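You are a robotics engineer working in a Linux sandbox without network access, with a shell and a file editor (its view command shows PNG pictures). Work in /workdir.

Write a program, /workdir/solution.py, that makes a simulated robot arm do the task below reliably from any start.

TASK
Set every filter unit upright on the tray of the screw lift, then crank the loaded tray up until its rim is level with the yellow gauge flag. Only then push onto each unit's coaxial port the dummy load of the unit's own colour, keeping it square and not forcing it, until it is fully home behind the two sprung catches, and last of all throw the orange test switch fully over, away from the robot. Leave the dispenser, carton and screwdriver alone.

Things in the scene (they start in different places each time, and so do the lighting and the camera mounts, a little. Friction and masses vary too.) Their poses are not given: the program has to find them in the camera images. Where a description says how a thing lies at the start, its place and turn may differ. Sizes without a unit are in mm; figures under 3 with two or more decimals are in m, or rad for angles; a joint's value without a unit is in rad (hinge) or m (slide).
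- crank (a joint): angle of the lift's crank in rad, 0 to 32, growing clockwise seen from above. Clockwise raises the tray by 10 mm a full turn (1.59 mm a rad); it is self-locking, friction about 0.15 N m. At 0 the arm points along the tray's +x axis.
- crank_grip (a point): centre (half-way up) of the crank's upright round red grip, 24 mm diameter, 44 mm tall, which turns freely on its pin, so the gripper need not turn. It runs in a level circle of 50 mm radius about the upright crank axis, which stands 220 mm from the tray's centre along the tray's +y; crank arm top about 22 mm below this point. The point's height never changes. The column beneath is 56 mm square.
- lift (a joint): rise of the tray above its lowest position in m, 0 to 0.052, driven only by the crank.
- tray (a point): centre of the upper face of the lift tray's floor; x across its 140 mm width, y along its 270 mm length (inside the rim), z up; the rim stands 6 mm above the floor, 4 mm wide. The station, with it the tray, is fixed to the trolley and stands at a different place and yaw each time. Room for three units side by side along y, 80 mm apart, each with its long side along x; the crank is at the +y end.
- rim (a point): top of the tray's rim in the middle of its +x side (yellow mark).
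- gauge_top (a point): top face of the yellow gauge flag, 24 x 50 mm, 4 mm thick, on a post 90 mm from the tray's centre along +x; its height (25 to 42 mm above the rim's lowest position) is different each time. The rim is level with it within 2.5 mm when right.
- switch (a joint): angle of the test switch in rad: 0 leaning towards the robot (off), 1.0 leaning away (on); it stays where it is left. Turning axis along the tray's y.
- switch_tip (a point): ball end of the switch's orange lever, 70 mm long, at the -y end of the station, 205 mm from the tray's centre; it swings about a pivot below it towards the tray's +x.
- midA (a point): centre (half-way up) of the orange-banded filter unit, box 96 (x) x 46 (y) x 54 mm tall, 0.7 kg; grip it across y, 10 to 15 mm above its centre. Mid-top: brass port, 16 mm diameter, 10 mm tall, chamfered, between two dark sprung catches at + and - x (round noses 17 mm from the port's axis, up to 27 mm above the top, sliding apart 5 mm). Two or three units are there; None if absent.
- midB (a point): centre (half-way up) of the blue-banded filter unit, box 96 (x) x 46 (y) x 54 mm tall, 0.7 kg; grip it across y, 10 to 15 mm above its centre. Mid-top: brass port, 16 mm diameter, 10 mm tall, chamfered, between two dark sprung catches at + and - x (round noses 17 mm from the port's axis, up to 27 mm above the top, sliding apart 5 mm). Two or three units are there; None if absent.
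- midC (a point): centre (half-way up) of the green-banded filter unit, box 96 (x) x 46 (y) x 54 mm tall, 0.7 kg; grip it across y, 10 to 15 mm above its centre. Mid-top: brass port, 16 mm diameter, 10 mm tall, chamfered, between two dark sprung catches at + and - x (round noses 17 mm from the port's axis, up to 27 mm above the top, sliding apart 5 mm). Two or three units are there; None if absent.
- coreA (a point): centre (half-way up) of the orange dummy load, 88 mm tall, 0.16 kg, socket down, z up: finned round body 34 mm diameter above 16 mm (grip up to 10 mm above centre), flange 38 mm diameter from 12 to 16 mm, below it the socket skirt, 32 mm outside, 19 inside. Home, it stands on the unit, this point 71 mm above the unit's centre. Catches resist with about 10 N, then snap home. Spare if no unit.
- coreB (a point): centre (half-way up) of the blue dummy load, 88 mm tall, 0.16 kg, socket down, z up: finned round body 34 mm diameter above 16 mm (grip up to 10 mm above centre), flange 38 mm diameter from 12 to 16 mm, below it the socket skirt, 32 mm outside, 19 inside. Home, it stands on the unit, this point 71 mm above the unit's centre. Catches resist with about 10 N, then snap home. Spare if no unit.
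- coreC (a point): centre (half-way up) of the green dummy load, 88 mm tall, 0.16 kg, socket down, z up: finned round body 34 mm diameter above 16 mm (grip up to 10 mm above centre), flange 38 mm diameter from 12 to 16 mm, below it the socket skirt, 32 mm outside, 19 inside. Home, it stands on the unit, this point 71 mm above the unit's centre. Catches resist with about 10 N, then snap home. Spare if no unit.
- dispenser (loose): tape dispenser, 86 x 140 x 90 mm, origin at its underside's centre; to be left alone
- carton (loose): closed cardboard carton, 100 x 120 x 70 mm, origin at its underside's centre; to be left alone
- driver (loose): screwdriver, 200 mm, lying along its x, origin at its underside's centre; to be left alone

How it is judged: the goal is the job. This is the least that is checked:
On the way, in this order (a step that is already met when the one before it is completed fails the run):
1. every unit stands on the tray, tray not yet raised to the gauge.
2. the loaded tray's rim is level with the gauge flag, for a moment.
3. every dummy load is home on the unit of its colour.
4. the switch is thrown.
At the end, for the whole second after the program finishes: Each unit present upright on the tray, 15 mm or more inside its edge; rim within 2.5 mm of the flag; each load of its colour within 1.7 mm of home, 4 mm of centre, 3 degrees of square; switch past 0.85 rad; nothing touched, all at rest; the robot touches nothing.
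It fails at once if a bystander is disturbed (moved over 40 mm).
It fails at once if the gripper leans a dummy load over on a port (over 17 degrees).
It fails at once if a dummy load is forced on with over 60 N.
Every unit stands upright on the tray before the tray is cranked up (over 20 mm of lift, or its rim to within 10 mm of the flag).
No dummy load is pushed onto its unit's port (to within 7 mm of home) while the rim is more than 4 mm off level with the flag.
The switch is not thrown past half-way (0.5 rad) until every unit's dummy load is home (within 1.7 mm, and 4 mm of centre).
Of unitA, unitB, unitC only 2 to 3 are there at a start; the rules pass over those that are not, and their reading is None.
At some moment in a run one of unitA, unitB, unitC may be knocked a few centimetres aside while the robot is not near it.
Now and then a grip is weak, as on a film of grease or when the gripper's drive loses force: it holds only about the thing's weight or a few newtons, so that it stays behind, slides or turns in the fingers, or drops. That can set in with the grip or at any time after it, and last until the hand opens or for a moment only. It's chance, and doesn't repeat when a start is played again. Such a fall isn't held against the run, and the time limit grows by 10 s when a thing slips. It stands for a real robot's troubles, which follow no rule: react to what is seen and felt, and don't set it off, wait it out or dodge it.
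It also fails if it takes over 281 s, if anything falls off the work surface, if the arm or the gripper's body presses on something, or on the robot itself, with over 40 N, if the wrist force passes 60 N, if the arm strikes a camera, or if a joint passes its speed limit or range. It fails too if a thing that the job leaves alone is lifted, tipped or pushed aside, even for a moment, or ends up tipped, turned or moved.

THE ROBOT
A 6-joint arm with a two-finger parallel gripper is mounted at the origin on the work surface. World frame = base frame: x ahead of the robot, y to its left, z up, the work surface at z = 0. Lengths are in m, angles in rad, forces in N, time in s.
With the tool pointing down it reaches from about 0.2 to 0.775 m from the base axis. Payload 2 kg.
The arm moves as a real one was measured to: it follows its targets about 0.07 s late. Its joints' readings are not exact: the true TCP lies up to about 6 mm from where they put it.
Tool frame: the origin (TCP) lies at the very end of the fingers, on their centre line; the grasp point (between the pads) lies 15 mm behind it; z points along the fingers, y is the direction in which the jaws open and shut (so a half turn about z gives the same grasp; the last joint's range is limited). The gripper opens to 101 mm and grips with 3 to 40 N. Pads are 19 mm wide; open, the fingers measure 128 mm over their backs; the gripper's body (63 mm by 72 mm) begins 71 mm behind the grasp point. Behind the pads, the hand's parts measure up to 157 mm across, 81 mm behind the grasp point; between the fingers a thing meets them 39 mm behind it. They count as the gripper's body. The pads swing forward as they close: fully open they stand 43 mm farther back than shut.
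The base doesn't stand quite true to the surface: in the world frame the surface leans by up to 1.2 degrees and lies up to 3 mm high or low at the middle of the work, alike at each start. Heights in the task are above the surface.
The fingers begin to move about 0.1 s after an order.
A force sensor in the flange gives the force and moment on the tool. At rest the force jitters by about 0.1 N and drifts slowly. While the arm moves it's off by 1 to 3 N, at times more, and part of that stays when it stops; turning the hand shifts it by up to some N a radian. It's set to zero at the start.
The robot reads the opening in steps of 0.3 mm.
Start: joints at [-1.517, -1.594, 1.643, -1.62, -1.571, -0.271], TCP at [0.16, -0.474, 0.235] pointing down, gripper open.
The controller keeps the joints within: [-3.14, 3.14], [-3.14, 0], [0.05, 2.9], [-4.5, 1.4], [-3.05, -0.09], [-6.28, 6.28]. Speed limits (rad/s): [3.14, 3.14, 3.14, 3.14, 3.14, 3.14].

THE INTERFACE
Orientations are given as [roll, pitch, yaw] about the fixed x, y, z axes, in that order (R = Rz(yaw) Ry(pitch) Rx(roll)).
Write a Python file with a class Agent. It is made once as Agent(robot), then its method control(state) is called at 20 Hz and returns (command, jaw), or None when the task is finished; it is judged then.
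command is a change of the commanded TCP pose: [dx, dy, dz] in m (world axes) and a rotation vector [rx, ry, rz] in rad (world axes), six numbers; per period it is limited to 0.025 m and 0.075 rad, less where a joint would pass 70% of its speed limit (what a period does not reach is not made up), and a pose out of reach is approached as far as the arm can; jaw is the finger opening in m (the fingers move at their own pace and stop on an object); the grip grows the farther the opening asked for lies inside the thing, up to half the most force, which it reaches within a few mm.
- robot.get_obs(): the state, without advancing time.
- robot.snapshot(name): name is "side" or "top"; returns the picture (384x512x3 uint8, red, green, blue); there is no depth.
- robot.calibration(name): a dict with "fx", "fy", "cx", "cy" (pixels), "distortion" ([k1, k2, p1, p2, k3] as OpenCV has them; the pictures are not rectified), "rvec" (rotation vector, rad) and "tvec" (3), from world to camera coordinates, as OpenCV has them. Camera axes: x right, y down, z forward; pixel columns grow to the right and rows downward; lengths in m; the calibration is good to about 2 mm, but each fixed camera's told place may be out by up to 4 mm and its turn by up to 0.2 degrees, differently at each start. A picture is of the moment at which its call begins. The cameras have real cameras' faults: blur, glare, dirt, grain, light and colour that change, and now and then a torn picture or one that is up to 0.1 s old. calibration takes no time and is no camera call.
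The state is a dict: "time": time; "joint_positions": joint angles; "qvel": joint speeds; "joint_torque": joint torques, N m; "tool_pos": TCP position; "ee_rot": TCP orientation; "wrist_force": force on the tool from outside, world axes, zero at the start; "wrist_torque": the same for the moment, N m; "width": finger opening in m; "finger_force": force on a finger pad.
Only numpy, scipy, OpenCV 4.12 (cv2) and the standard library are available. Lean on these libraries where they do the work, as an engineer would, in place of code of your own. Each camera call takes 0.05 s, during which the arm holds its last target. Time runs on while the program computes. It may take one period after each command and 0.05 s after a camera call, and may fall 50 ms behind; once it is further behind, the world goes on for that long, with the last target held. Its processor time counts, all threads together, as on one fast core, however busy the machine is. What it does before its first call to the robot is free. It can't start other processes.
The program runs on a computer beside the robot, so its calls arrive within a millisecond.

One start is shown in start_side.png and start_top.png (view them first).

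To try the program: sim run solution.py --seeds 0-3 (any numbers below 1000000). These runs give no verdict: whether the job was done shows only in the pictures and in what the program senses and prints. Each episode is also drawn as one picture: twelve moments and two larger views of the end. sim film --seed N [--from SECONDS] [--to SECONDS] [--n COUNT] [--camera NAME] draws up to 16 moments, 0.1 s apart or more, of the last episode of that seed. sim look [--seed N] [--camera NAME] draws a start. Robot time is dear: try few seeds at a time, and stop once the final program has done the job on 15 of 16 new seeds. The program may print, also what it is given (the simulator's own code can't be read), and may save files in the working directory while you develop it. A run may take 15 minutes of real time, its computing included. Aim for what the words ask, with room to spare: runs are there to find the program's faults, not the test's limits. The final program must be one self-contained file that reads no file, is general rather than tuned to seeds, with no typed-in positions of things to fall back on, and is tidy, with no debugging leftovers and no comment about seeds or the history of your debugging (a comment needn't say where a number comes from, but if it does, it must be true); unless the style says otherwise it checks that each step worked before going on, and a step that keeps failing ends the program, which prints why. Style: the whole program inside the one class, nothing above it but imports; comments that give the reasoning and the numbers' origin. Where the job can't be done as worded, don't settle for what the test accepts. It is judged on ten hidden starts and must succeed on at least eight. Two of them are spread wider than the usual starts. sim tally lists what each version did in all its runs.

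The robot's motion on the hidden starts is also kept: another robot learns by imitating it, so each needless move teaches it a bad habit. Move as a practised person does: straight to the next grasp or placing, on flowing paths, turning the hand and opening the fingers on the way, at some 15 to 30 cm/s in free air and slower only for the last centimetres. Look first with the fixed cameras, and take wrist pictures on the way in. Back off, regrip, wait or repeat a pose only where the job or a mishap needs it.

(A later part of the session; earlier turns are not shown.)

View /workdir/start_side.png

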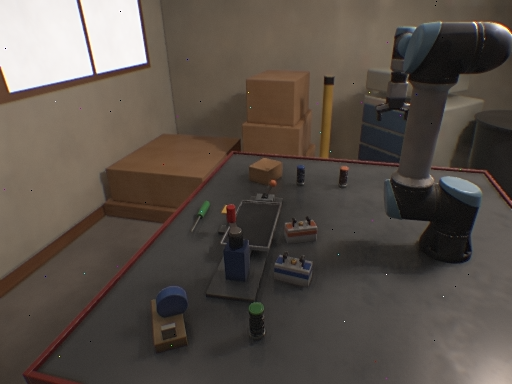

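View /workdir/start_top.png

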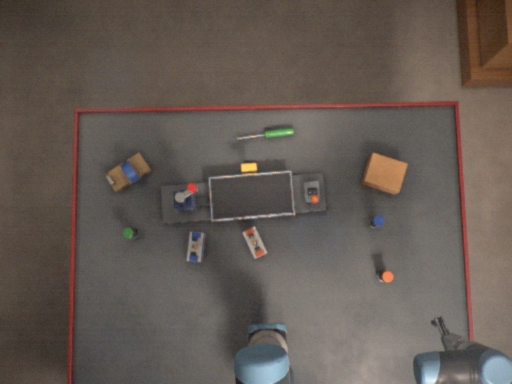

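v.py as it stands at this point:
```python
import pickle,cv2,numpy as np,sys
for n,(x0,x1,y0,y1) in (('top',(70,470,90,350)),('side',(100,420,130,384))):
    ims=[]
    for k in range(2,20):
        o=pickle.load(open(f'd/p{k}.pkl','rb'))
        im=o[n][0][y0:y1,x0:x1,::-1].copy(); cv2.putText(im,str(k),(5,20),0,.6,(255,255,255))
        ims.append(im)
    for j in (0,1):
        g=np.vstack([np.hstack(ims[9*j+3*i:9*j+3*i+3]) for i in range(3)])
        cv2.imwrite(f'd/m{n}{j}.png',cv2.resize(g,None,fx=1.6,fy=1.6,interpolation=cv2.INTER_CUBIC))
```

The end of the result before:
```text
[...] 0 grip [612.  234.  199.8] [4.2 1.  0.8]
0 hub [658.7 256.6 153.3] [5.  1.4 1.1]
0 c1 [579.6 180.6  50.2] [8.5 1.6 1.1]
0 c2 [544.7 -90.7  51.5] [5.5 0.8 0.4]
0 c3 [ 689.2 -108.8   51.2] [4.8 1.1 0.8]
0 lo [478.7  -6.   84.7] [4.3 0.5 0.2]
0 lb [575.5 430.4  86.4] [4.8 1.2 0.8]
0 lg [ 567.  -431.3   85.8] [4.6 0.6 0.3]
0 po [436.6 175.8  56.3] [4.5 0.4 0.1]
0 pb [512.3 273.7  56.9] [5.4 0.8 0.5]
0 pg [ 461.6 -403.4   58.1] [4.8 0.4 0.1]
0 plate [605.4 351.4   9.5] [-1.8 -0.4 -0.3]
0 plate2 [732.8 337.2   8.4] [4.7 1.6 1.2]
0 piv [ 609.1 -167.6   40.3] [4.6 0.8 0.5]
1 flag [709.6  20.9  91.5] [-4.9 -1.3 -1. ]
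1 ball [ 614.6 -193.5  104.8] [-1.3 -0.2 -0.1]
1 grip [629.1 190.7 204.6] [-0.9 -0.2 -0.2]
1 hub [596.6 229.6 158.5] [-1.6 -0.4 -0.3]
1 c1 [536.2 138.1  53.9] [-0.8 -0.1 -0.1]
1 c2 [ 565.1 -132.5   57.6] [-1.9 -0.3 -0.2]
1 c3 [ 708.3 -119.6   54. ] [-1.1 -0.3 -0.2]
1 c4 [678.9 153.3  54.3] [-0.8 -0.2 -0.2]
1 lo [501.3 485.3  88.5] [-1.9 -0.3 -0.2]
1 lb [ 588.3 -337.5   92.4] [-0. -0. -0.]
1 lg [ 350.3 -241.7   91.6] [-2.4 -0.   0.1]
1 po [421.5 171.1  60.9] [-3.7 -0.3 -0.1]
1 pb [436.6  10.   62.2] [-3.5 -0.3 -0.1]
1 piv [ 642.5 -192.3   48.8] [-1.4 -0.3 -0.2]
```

```bash
cd /workdir; cat > survey.py <<'E'
import numpy as np, cv2, pickle, os
from scipy.spatial.transform import Rotation as Ro
class Agent:
    def __init__(s, r):
        s.r=r; s.g=s.main(); s.log=[]; s.jaw=0.0; s.tag=''; s.pics=[]
    def control(s, st):
        s.st=st
        if not s.log: s.p=st['tool_pos'].copy(); s.R=Ro.from_euler('xyz',st['ee_rot'])
        s.log.append(dict(st,cmd=s.p.copy(),tag=s.tag,jaw=s.jaw))
        try: c=next(s.g)
        except StopIteration:
            pickle.dump((s.log,s.pics,{n:s.r.calibration(n) for n in('top','side')}),open('/workdir/d/survey%d.pkl'%s.id,'wb')); return None
        return c,s.jaw
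    def step(s,p,R=None):
        R=R or s.R
        c=np.r_[p-s.p,(R*s.R.inv()).as_rotvec()]; s.p=np.array(p); s.R=R; return c
    def go(s,p,v=.25,yaw=None):
        p=np.array(p,float);a=s.p.copy();R0=s.R
        w=np.zeros(3) if yaw is None else (Ro.from_euler('xyz',[np.pi,0,yaw])*R0.inv()).as_rotvec()
        n=int(max(np.linalg.norm(p-a)/v*1.5,np.linalg.norm(w)*1.5)/.05)+4
        for i in range(1,n+1):
            u=i/n;u=u*u*(3-2*u); yield s.step(a+(p-a)*u,Ro.from_rotvec(w*u)*R0)
    def wait(s,n):
        for i in range(n): yield np.zeros(6)
    def touch(s,name,x,y,z,h,yaw=0):
        s.tag='move'
        yield from s.go([*s.p[:2],h]); yield from s.go([x,y,h],yaw=yaw); yield from s.go([x,y,z+.012]); yield from s.wait(4)
        s.tag=name;f0=s.st['wrist_force'].copy()
        while s.st['wrist_force'][2]-f0[2]<3 and s.p[2]>z-.025: yield s.step(s.p-[0,0,.0004])
        a=s.st['tool_pos'].copy()
        yield from s.wait(5)
        print(name,'hit',np.round(a*1e3,2),'rest',np.round(s.st['tool_pos']*1e3,2),'cmd',np.round(s.p*1e3,2),'F',np.round(s.st['wrist_force']-f0,1),'f0',np.round(f0,1),'w',s.st['width'])
        s.pics.append((name,s.st,s.r.snapshot('side'),s.r.snapshot('top')))
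    def main(s):
        c=s.r.calibration('top'); s.id=int(c['tvec'][0]>0)
        for w in (0.1,.07,.046,.034,.024,0):
            s.jaw=w
            yield from s.wait(6)
            yield from s.touch('w%.3f'%w,.25,-.42,[.043,.016,.006,.004,.002,0][(0.1,.07,.046,.034,.024,0).index(w)]*0+.003,.03)
        for x,y in ((.49,-.18),(.28,0),(.3,.4)): yield from s.touch('t',x,y,0.003,.15)
        if s.id: L=dict(table=(.75,.25,.003),floor=(.622,.01,.048),rim=(.688,.07,.054),flag=(.711,.021,.09),grip=(.629,.191,.203),hub=(.590,.238,.158),sw=(.615,-.1935,.115))
        else: L=dict(table=(.735,-.23,.003),floor=(.632,.036,.045),rim=(.708,.09,.052),flag=(.720,.027,.085),grip=(.610,.234,.2),hub=(.659,.257,.155),sw=(.573,-.161,.11))
        for n,v in L.items(): yield from s.touch(n,*v,.12 if n in('rim','flag') else .23)
        yield from s.go([*s.p[:2],.2])
E
sim run survey.py --seeds 0-1
```

```text
seed 0: ran (96.65 s, 0.05 s of it while the program computed)
  peaks (forces smoothed over 0.04 s; joint_speed as a share of its limit): {'wrist_N': 39.27, 'joint_speed': 0.24}
  printed:
    w0.100 hit [ 250.01 -420.01  -21.7 ] rest [ 250.   -420.01  -22.19] cmd [ 250.  -420.   -22.2] F [-0.2 -0.5  0.1] f0 [-9.9 -3.6  0.2] w 0.099847
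    w0.070 hit [ 250.   -420.08  -16.37] rest [ 250.03 -420.11  -16.43] cmd [ 250. -420.  -17.] F [-3.2  7.4 16.5] f0 [-9.9 -4.1  0.3] w 0.07018
    w0.046 hit [ 250.   -420.09   -7.54] rest [ 250.03 -420.13   -7.59] cmd [ 250.  -420.    -8.2] F [-2.2  8.1 16.6] f0 [-10.6  -4.5   0.6] w 0.046255
    w0.034 hit [ 250.02 -420.07   -4.75] rest [ 250.03 -420.13   -4.78] cmd [ 250.  -420.    -5.4] F [-2.5  7.9 17.9] f0 [-10.4  -4.5   0.2] w 0.034133000000000004
    w0.024 hit [ 250.01 -420.01   -2.89] rest [ 250.01 -420.09   -2.99] cmd [ 250.  -420.    -3.4] F [-2.   5.4 11.9] f0 [-9.8 -4.4 -0.3] w 0.023925000000000002
    w0.000 hit [ 250.   -420.03   -0.89] rest [ 250.02 -420.14   -0.92] cmd [ 250.  -420.    -1.4] F [-1.2  5.6 12.7] f0 [-10.2  -4.7   0.2] w 0.0
    t hit [ 490.03 -180.08   -1.87] rest [ 490.06 -180.12   -1.9 ] cmd [ 490.  -180.    -2.6] F [-7.2  3.8 16.6] f0 [-9.7 -4.2  1.3] w 0.0
    t hit [ 2.8001e+02 -2.0000e-02 -3.6900e+00] rest [ 2.801e+02 -1.400e-01 -3.790e+00] cmd [280.    0.   -4.2] F [-11.8   3.8  25.1] f0 [-9.3 -4.   0.1] w 0.0
    t hit [300.05 400.03  -7.61] rest [300.08 400.11  -7.66] cmd [300.  400.   -8.2] F [-5.2 -3.9 14.5] f0 [-9.7 -4.2  0.5] w 0.0
    table hit [ 735.01 -230.04   -0.85] rest [ 735.04 -230.06   -0.85] cmd [ 735.  -230.    -1.4] F [-2.6  0.3  6.5] f0 [-10.1  -4.   -0.5] w 0.0
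    floor hit [632.04  35.96  45.75] rest [632.06  35.95  45.73] cmd [632.  36.  45.] F [-4.6 -0.  11.4] f0 [-10.5  -3.6   0.3] w 0.0
    rim hit [708.05  89.96  51.46] rest [708.06  89.98  51.42] cmd [708.   90.   50.8] F [-3.9 -0.5  7.6] f0 [-10.2  -3.8   0.3] w 0.0
    flag hit [720.02  26.97  83.26] rest [720.04  26.97  83.27] cmd [720.   27.   82.6] F [-3.5  0.4  6.7] f0 [-10.1  -4.    0.2] w 0.0
    grip hit [610.01 233.99 197.7 ] rest [610.07 233.97 197.64] cmd [610.  234.  197.2] F [-1.8 -0.2  4.4] f0 [-9.8 -4.   0.5] w 0.0
    hub hit [659.03 256.99 153.67] rest [659.04 257.01 153.65] cmd [659. 257. 153.] F [-3.  -0.2  6.1] f0 [-10.   -4.9  -0.2] w 0.0
    sw hit [ 573.05 -161.07  106.26] rest [ 573.09 -161.14  106.19] cmd [ 573.  -161.   105.6] F [-3.8 -0.1  8.8] f0 [-9.2 -3.3 -0.1] w -0.0
seed 1: ran (97.27 s, 0.07 s of it while the program computed)
  peaks (forces smoothed over 0.04 s; joint_speed as a share of its limit): {'wrist_N': 37.16, 'joint_speed': 0.24}
  printed:
    w0.100 hit [ 250.   -419.99  -21.71] rest [ 250.01 -419.99  -22.22] cmd [ 250.  -420.   -22.2] F [-0.4 -0.2  1. ] f0 [ 2.2  7.6 -0.3] w 0.099847
    w0.070 hit [ 249.99 -420.07  -16.37] rest [ 250.01 -420.11  -16.43] cmd [ 250. -420.  -17.] F [-3.4  8.1 16.9] f0 [2.7 7.8 0.4] w 0.07018
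    w0.046 hit [ 250.   -420.08   -7.55] rest [ 250.02 -420.12   -7.6 ] cmd [ 250.  -420.    -8.2] F [-2.4  7.5 17.8] f0 [2.2 7.3 0.3] w 0.046255
    w0.034 hit [ 250.01 -420.1    -4.73] rest [ 250.02 -420.13   -4.78] cmd [ 250.  -420.    -5.4] F [-2.9  8.7 18.7] f0 [ 2.5  7.1 -0.2] w 0.034133000000000004
    w0.024 hit [ 250.   -419.99   -2.92] rest [ 250.   -420.09   -3.  ] cmd [ 250.  -420.    -3.4] F [-2.6  4.5 10.5] f0 [2.9 7.7 0.9] w 0.023925000000000002
    w0.000 hit [ 250.   -420.02   -0.89] rest [ 250.01 -420.11   -0.94] cmd [ 250.  -420.    -1.4] F [-2.7  4.4 13.3] f0 [ 2.8  7.9 -0. ] w 0.0
    t hit [ 490.03 -180.07   -1.87] rest [ 490.07 -180.1    -1.89] cmd [ 490.  -180.    -2.6] F [-6.7  4.  17.6] f0 [2.  7.1 0.6] w 0.0
    t hit [ 2.8001e+02 -1.0000e-02 -3.7000e+00] rest [ 2.801e+02 -1.200e-01 -3.800e+00] cmd [280.    0.   -4.2] F [-10.6   5.2  27. ] f0 [ 1.8  6.4 -0.1] w 0.0
    t hit [300.04 400.04  -7.62] rest [300.08 400.12  -7.66] cmd [300.  400.   -8.2] F [-5.7 -3.8 14.1] f0 [2.3 7.1 1.5] w 0.0
    table hit [750.02 250.    -4.86] rest [750.05 250.02  -4.88] cmd [750.  250.   -5.4] F [-3.2 -0.8  5.7] f0 [2.5 7.2 0.1] w 0.0
    floor hit [622.03   9.96  43.45] rest [622.05   9.94  43.43] cmd [622.   10.   42.8] F [-5.2 -0.1  9.7] f0 [2.  7.4 0.7] w 0.0
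    rim hit [688.03  69.98  49.03] rest [688.07  69.96  49.02] cmd [688.   70.   48.4] F [-3.8  0.3  6.7] f0 [2.1 6.8 1.3] w 0.0
    flag hit [711.01  20.99  87.04] rest [711.03  20.96  87.02] cmd [711.   21.   86.4] F [-3.8  0.   7.4] f0 [ 2.2  6.9 -0. ] w 0.0
    grip hit [629.06 190.99 198.08] rest [629.11 190.99 198.04] cmd [629.  191.  197.4] F [-2.4 -0.3  5.4] f0 [2.4 7.1 0.6] w 0.0
    hub hit [589.99 237.99 153.68] rest [590.04 238.01 153.61] cmd [590.  238.  153.2] F [-2.2 -0.4  6.3] f0 [2.2 7.5 0.1] w 0.0
    sw hit [ 615.02 -193.52  109.12] rest [ 615.09 -193.57  109.01] cmd [ 615.  -193.5  108.6] F [-1.5  0.5  5.7] f0 [2.6 7.3 0.1] w -0.0
seed 0 drawn, picture: /workdir/pics/film_22_0.png
seed 1 drawn, picture: /workdir/pics/film_22_1.png
2 run
```

```bash
cd /workdir; cat > v.py <<'E'
import pickle,cv2,numpy as np
log,pics,cal=pickle.load(open('d/survey1.pkl','rb'))
print([p[0] for p in pics])
g=np.vstack([np.hstack([pics[i][2] for i in (7,8,10)]),np.hstack([pics[i][3] for i in (7,8,10)]),np.hstack([pics[i][3] for i in (6,13,15)])])
cv2.imwrite('d/a.png',g[...,::-1])
np.set_printoptions(precision=2,suppress=True,linewidth=200)
for i in range(0,12): print(log[i]['time'],log[i]['jaw'],log[i]['width'])
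i0=[i for i,l in enumerate(log) if l['tag']=='t'][0]
for l in log[i0-70:i0+45:2]: print('%.2f'%l['time'],l['tag'],l['cmd']*1e3,(l['tool_pos']-l['cmd'])*1e3,l['wrist_force'],l['wrist_torque'],l['finger_force'])
P=np.array([(250,-420,-.45),(490,-180,-1.25),(280,0,-3.05),(300,400,-7.05),(735,-230,-.35),(750,250,-4.35)])
A=np.c_[P[:,:2],np.ones(6)];c=np.linalg.lstsq(A,P[:,2],rcond=None)[0];print(list(c),A@c-P[:,2])
def fk(q):
    T=np.eye(4)
    for t,d,a,al in zip(q,(.1625,0,0,.1333,.0997,.0996),(0,-.425,-.3922,0,0,0),(np.pi/2,0,0,np.pi/2,-np.pi/2,0)):
        c,s,ca,sa=np.cos(t),np.sin(t),np.cos(al),np.sin(al)
        T=T@np.array([[c,-s*ca,s*sa,a*c],[s,c*ca,-c*sa,a*s],[0,sa,ca,d],[0,0,0,1]]);print(T[:3,3]*1e3)
for l in (log[0],log[-1]): fk(l['joint_positions']);print(l['tool_pos']*1e3,l['joint_positions'])
E
python3 v.py
```

View /workdir/d/a.png

View /workdir/pics/film_22_0.png

```text
['w0.100', 'w0.070', 'w0.046', 'w0.034', 'w0.024', 'w0.000', 't', 't', 't', 'table', 'floor', 'rim', 'flag', 'grip', 'hub', 'sw']
0.0 0.0 0.100804
0.05 0.1 0.100804
0.1 0.1 0.100804
0.15 0.1 0.100166
0.2 0.1 0.099847
0.25 0.1 0.099847
0.3 0.1 0.099847
0.35 0.1 0.099847
0.4 0.1 0.099847
0.45 0.1 0.099847
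0.5 0.1 0.099847
0.55 0.1 0.099847
32.70 move [ 250.   -420.    149.09] [ 0.06 -0.2  -3.58] [1.84 6.94 0.82] [ 0.04 -0.01  0.12] 0.0
32.80 move [ 250.37 -419.63  150.  ] [-0.26 -0.54 -0.16] [ 2.02  7.51 -0.03] [0.02 0.02 0.12] 0.0
32.90 move [ 253.19 -416.81  150.  ] [-1.87 -1.94  0.06] [2.14 6.97 0.03] [-0.    0.04  0.12] 0.0
33.00 move [ 258.59 -411.41  150.  ] [-3.46 -3.46 -0.02] [0.75 6.76 0.34] [-0.02  0.05  0.12] 0.0
33.10 move [ 266.29 -403.71  150.  ] [-4.85 -4.85 -0.03] [ 1.13  6.45 -0.66] [-0.01  0.06  0.12] 0.0
33.20 move [ 276.02 -393.98  150.  ] [-6.05 -6.07 -0.02] [1.97 6.45 0.31] [-0.01  0.02  0.12] 0.0
33.30 move [ 287.5 -382.5  150. ] [-7.1  -7.13 -0.03] [2.53 6.38 0.82] [0.   0.01 0.11] 0.0
33.40 move [ 300.47 -369.53  150.  ] [-7.97 -8.02 -0.01] [ 1.81  6.52 -1.5 ] [0.01 0.03 0.09] 0.0
33.50 move [ 314.66 -355.34  150.  ] [-8.67 -8.74 -0.  ] [1.45 6.91 0.42] [-0.01  0.02  0.12] 0.0
33.60 move [ 329.8 -340.2  150. ] [-9.22 -9.3  -0.  ] [ 1.32  7.17 -0.67] [0.03 0.03 0.11] 0.0
33.70 move [ 345.61 -324.39  150.  ] [-9.61 -9.71  0.01] [2.56 8.47 0.66] [0.03 0.01 0.14] 0.0
33.80 move [ 361.82 -308.18  150.  ] [-9.84 -9.94  0.01] [ 1.72  6.86 -0.46] [0.03 0.01 0.12] 0.0
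33.90 move [ 378.18 -291.82  150.  ] [ -9.9  -10.02   0.02] [ 1.8   6.39 -0.01] [ 0.02 -0.    0.12] 0.0
34.00 move [ 394.39 -275.61  150.  ] [-9.81 -9.91 -0.01] [2.24 5.32 0.09] [ 0.04 -0.02  0.11] 0.0
34.10 move [ 410.2 -259.8  150. ] [-9.54 -9.64  0.02] [ 1.42  6.88 -0.39] [ 0.04 -0.01  0.13] 0.0
34.20 move [ 425.34 -244.66  150.  ] [-9.12 -9.21  0.03] [1.66 6.51 0.19] [ 0.04 -0.02  0.11] 0.0
34.30 move [ 439.53 -230.47  150.  ] [-8.53 -8.58  0.02] [1.6  6.22 0.19] [ 0.06 -0.02  0.11] 0.0
34.40 move [ 452.5 -217.5  150. ] [-7.77 -7.83  0.02] [ 1.94  6.99 -0.85] [ 0.06 -0.03  0.13] 0.0
34.50 move [ 463.98 -206.02  150.  ] [-6.85 -6.91  0.03] [2.79 7.48 0.12] [ 0.06 -0.04  0.13] 0.0
34.60 move [ 473.71 -196.29  150.  ] [-5.78 -5.8   0.  ] [2.41 6.81 0.02] [ 0.06 -0.03  0.13] 0.0
34.70 move [ 481.41 -188.59  150.  ] [-4.54 -4.52 -0.02] [ 2.01  6.49 -0.06] [ 0.07 -0.04  0.12] 0.0
34.80 move [ 486.81 -183.19  150.  ] [-3.13 -3.09 -0.01] [2.75 6.44 0.41] [ 0.07 -0.06  0.12] 0.0
34.90 move [ 489.63 -180.37  150.  ] [-1.55 -1.5   0.02] [ 2.86  6.61 -0.27] [ 0.08 -0.04  0.11] 0.0
35.00 move [ 490.   -180.    149.02] [-0.11 -0.1   0.85] [2.21 6.47 1.12] [ 0.06 -0.04  0.11] 0.0
35.10 move [ 490.  -180.   141.8] [ 0.18 -0.06  4.87] [2.53 7.32 1.96] [ 0.03 -0.02  0.12] 0.0
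35.20 move [ 490.   -180.    128.91] [ 0.2  -0.11  8.25] [2.12 6.78 0.58] [ 0.03 -0.02  0.13] 0.0
35.30 move [ 490.   -180.    111.96] [ 0.19 -0.1  10.64] [2.75 7.05 0.84] [ 0.02 -0.01  0.13] 0.0
35.40 move [ 490.   -180.     92.59] [ 0.15 -0.1  11.98] [2.42 7.53 0.58] [0.01 0.   0.12] 0.0
35.50 move [ 490.   -180.     72.41] [ 0.1  -0.06 12.3 ] [3.31 6.1  0.83] [ 0.03 -0.01  0.14] 0.0
35.60 move [ 490.   -180.     53.04] [ 0.04 -0.03 11.66] [2.26 6.5  0.85] [ 0.03 -0.02  0.12] 0.0
35.70 move [ 490.   -180.     36.09] [-0.04  0.03 10.03] [2.63 6.5  1.75] [ 0.02 -0.02  0.14] 0.0
35.80 move [ 490.  -180.    23.2] [-0.13  0.07  7.42] [2.52 7.62 0.29] [ 0.03 -0.01  0.13] 0.0
35.90 move [ 490.   -180.     15.98] [-0.21  0.14  3.82] [2.18 7.06 0.33] [ 0.01 -0.01  0.11] 0.0
36.00 move [ 490. -180.   15.] [-0.2   0.12  0.23] [1.88 7.07 0.27] [ 0.02 -0.01  0.13] 0.0
36.10 move [ 490. -180.   15.] [-0.08  0.05 -0.13] [2.08 7.28 0.78] [ 0.04 -0.02  0.13] 0.0
36.20 t [ 490.  -180.    14.6] [ 0.01 -0.    0.34] [1.84 7.19 0.8 ] [ 0.02 -0.02  0.11] 0.0
36.30 t [ 490.  -180.    13.8] [ 0.01 -0.01  0.5 ] [1.69 7.43 0.77] [ 0.05 -0.02  0.12] 0.0
36.40 t [ 490. -180.   13.] [-0.    0.    0.49] [2.16 6.93 0.82] [0.03 0.   0.12] 0.0
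36.50 t [ 490.  -180.    12.2] [-0.   -0.    0.48] [2.33 7.   0.16] [ 0.03 -0.    0.11] 0.0
36.60 t [ 490.  -180.    11.4] [-0.    0.01  0.48] [2.44 6.76 0.23] [ 0.03 -0.01  0.13] 0.0
36.70 t [ 490.  -180.    10.6] [-0.01  0.    0.48] [2.34 6.73 0.74] [ 0.02 -0.01  0.12] 0.0
36.80 t [ 490.  -180.     9.8] [-0.01  0.01  0.49] [2.26 6.8  0.03] [ 0.02 -0.    0.12] 0.0
36.90 t [ 490. -180.    9.] [-0.    0.    0.49] [2.01 6.4  0.51] [ 0.02 -0.01  0.12] 0.0
37.00 t [ 490.  -180.     8.2] [-0.    0.    0.49] [2.25 6.4  0.81] [ 0.04 -0.02  0.12] 0.0
37.10 t [ 490.  -180.     7.4] [0.   0.   0.49] [2.33 6.79 0.89] [ 0.03 -0.01  0.12] 0.0
37.20 t [ 490.  -180.     6.6] [-0.   -0.01  0.48] [2.74 6.91 0.2 ] [ 0.02 -0.01  0.13] 0.0
37.30 t [ 490.  -180.     5.8] [0.   0.01 0.49] [2.66 6.93 0.28] [ 0.03 -0.01  0.12] 0.0
37.40 t [ 490. -180.    5.] [-0.01  0.01  0.48] [2.86 7.41 0.16] [ 0.03 -0.02  0.13] 0.0
37.50 t [ 490.  -180.     4.2] [-0.   -0.    0.49] [2.81 7.44 0.33] [ 0.03 -0.02  0.13] 0.0
37.60 t [ 490.  -180.     3.4] [ 0.  -0.   0.5] [2.51 7.3  0.4 ] [0.03 0.   0.13] 0.0
37.70 t [ 490.  -180.     2.6] [-0.01 -0.01  0.48] [2.47 7.21 0.26] [0.04 0.   0.12] 0.0
37.80 t [ 490.  -180.     1.8] [ 0.   -0.01  0.49] [2.54 7.32 0.44] [ 0.04 -0.01  0.12] 0.0
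37.90 t [ 490. -180.    1.] [-0.    0.01  0.48] [2.38 7.66 0.34] [ 0.03 -0.02  0.14] 0.0
38.00 t [ 490.  -180.     0.2] [-0.01  0.01  0.49] [2.51 7.56 0.28] [ 0.04 -0.    0.13] 0.0
38.10 t [ 490.  -180.    -0.6] [-0.01  0.01  0.48] [2.56 7.36 0.31] [0.03 0.   0.12] 0.0
38.20 t [ 490.  -180.    -1.4] [-0.01 -0.01  0.48] [2.92 7.48 0.19] [ 0.04 -0.    0.14] 0.0
38.30 t [ 490.  -180.    -2.2] [-0.    0.    0.48] [2.72 7.26 2.75] [0.02 0.12 0.14] 1.5293803706299514
38.40 t [ 490.  -180.    -2.6] [ 0.06 -0.12  0.69] [-5.04 11.12 20.09] [1.49 2.72 0.11] 10.034408532665111
[np.float64(0.0028396598373244784), np.float64(-0.008336436924012702), np.float64(-4.327634081669577)] [ 0.33 -0.19 -0.48  0.24  0.03  0.07]
[  0.    0.  162.5]
[  0.53  -9.8  587.39]
[-20.42 381.35 567.98]
[-153.53  374.23  567.98]
[-158.86  473.78  567.98]
[-158.86  473.79  468.38]
[ 159.57 -473.85  235.  ] [-1.52 -1.59  1.64 -1.62 -1.57 -0.27]
[  0.    0.  162.5]
[-121.82   68.81  563.81]
[-462.08  261.02  530.69]
[-527.65  144.95  530.69]
[-614.45  193.99  530.81]
[-614.55  194.05  431.21]
[ 615.22 -193.62  197.83] [-0.51 -1.24  1.32 -1.66 -1.57 -0.51]
```

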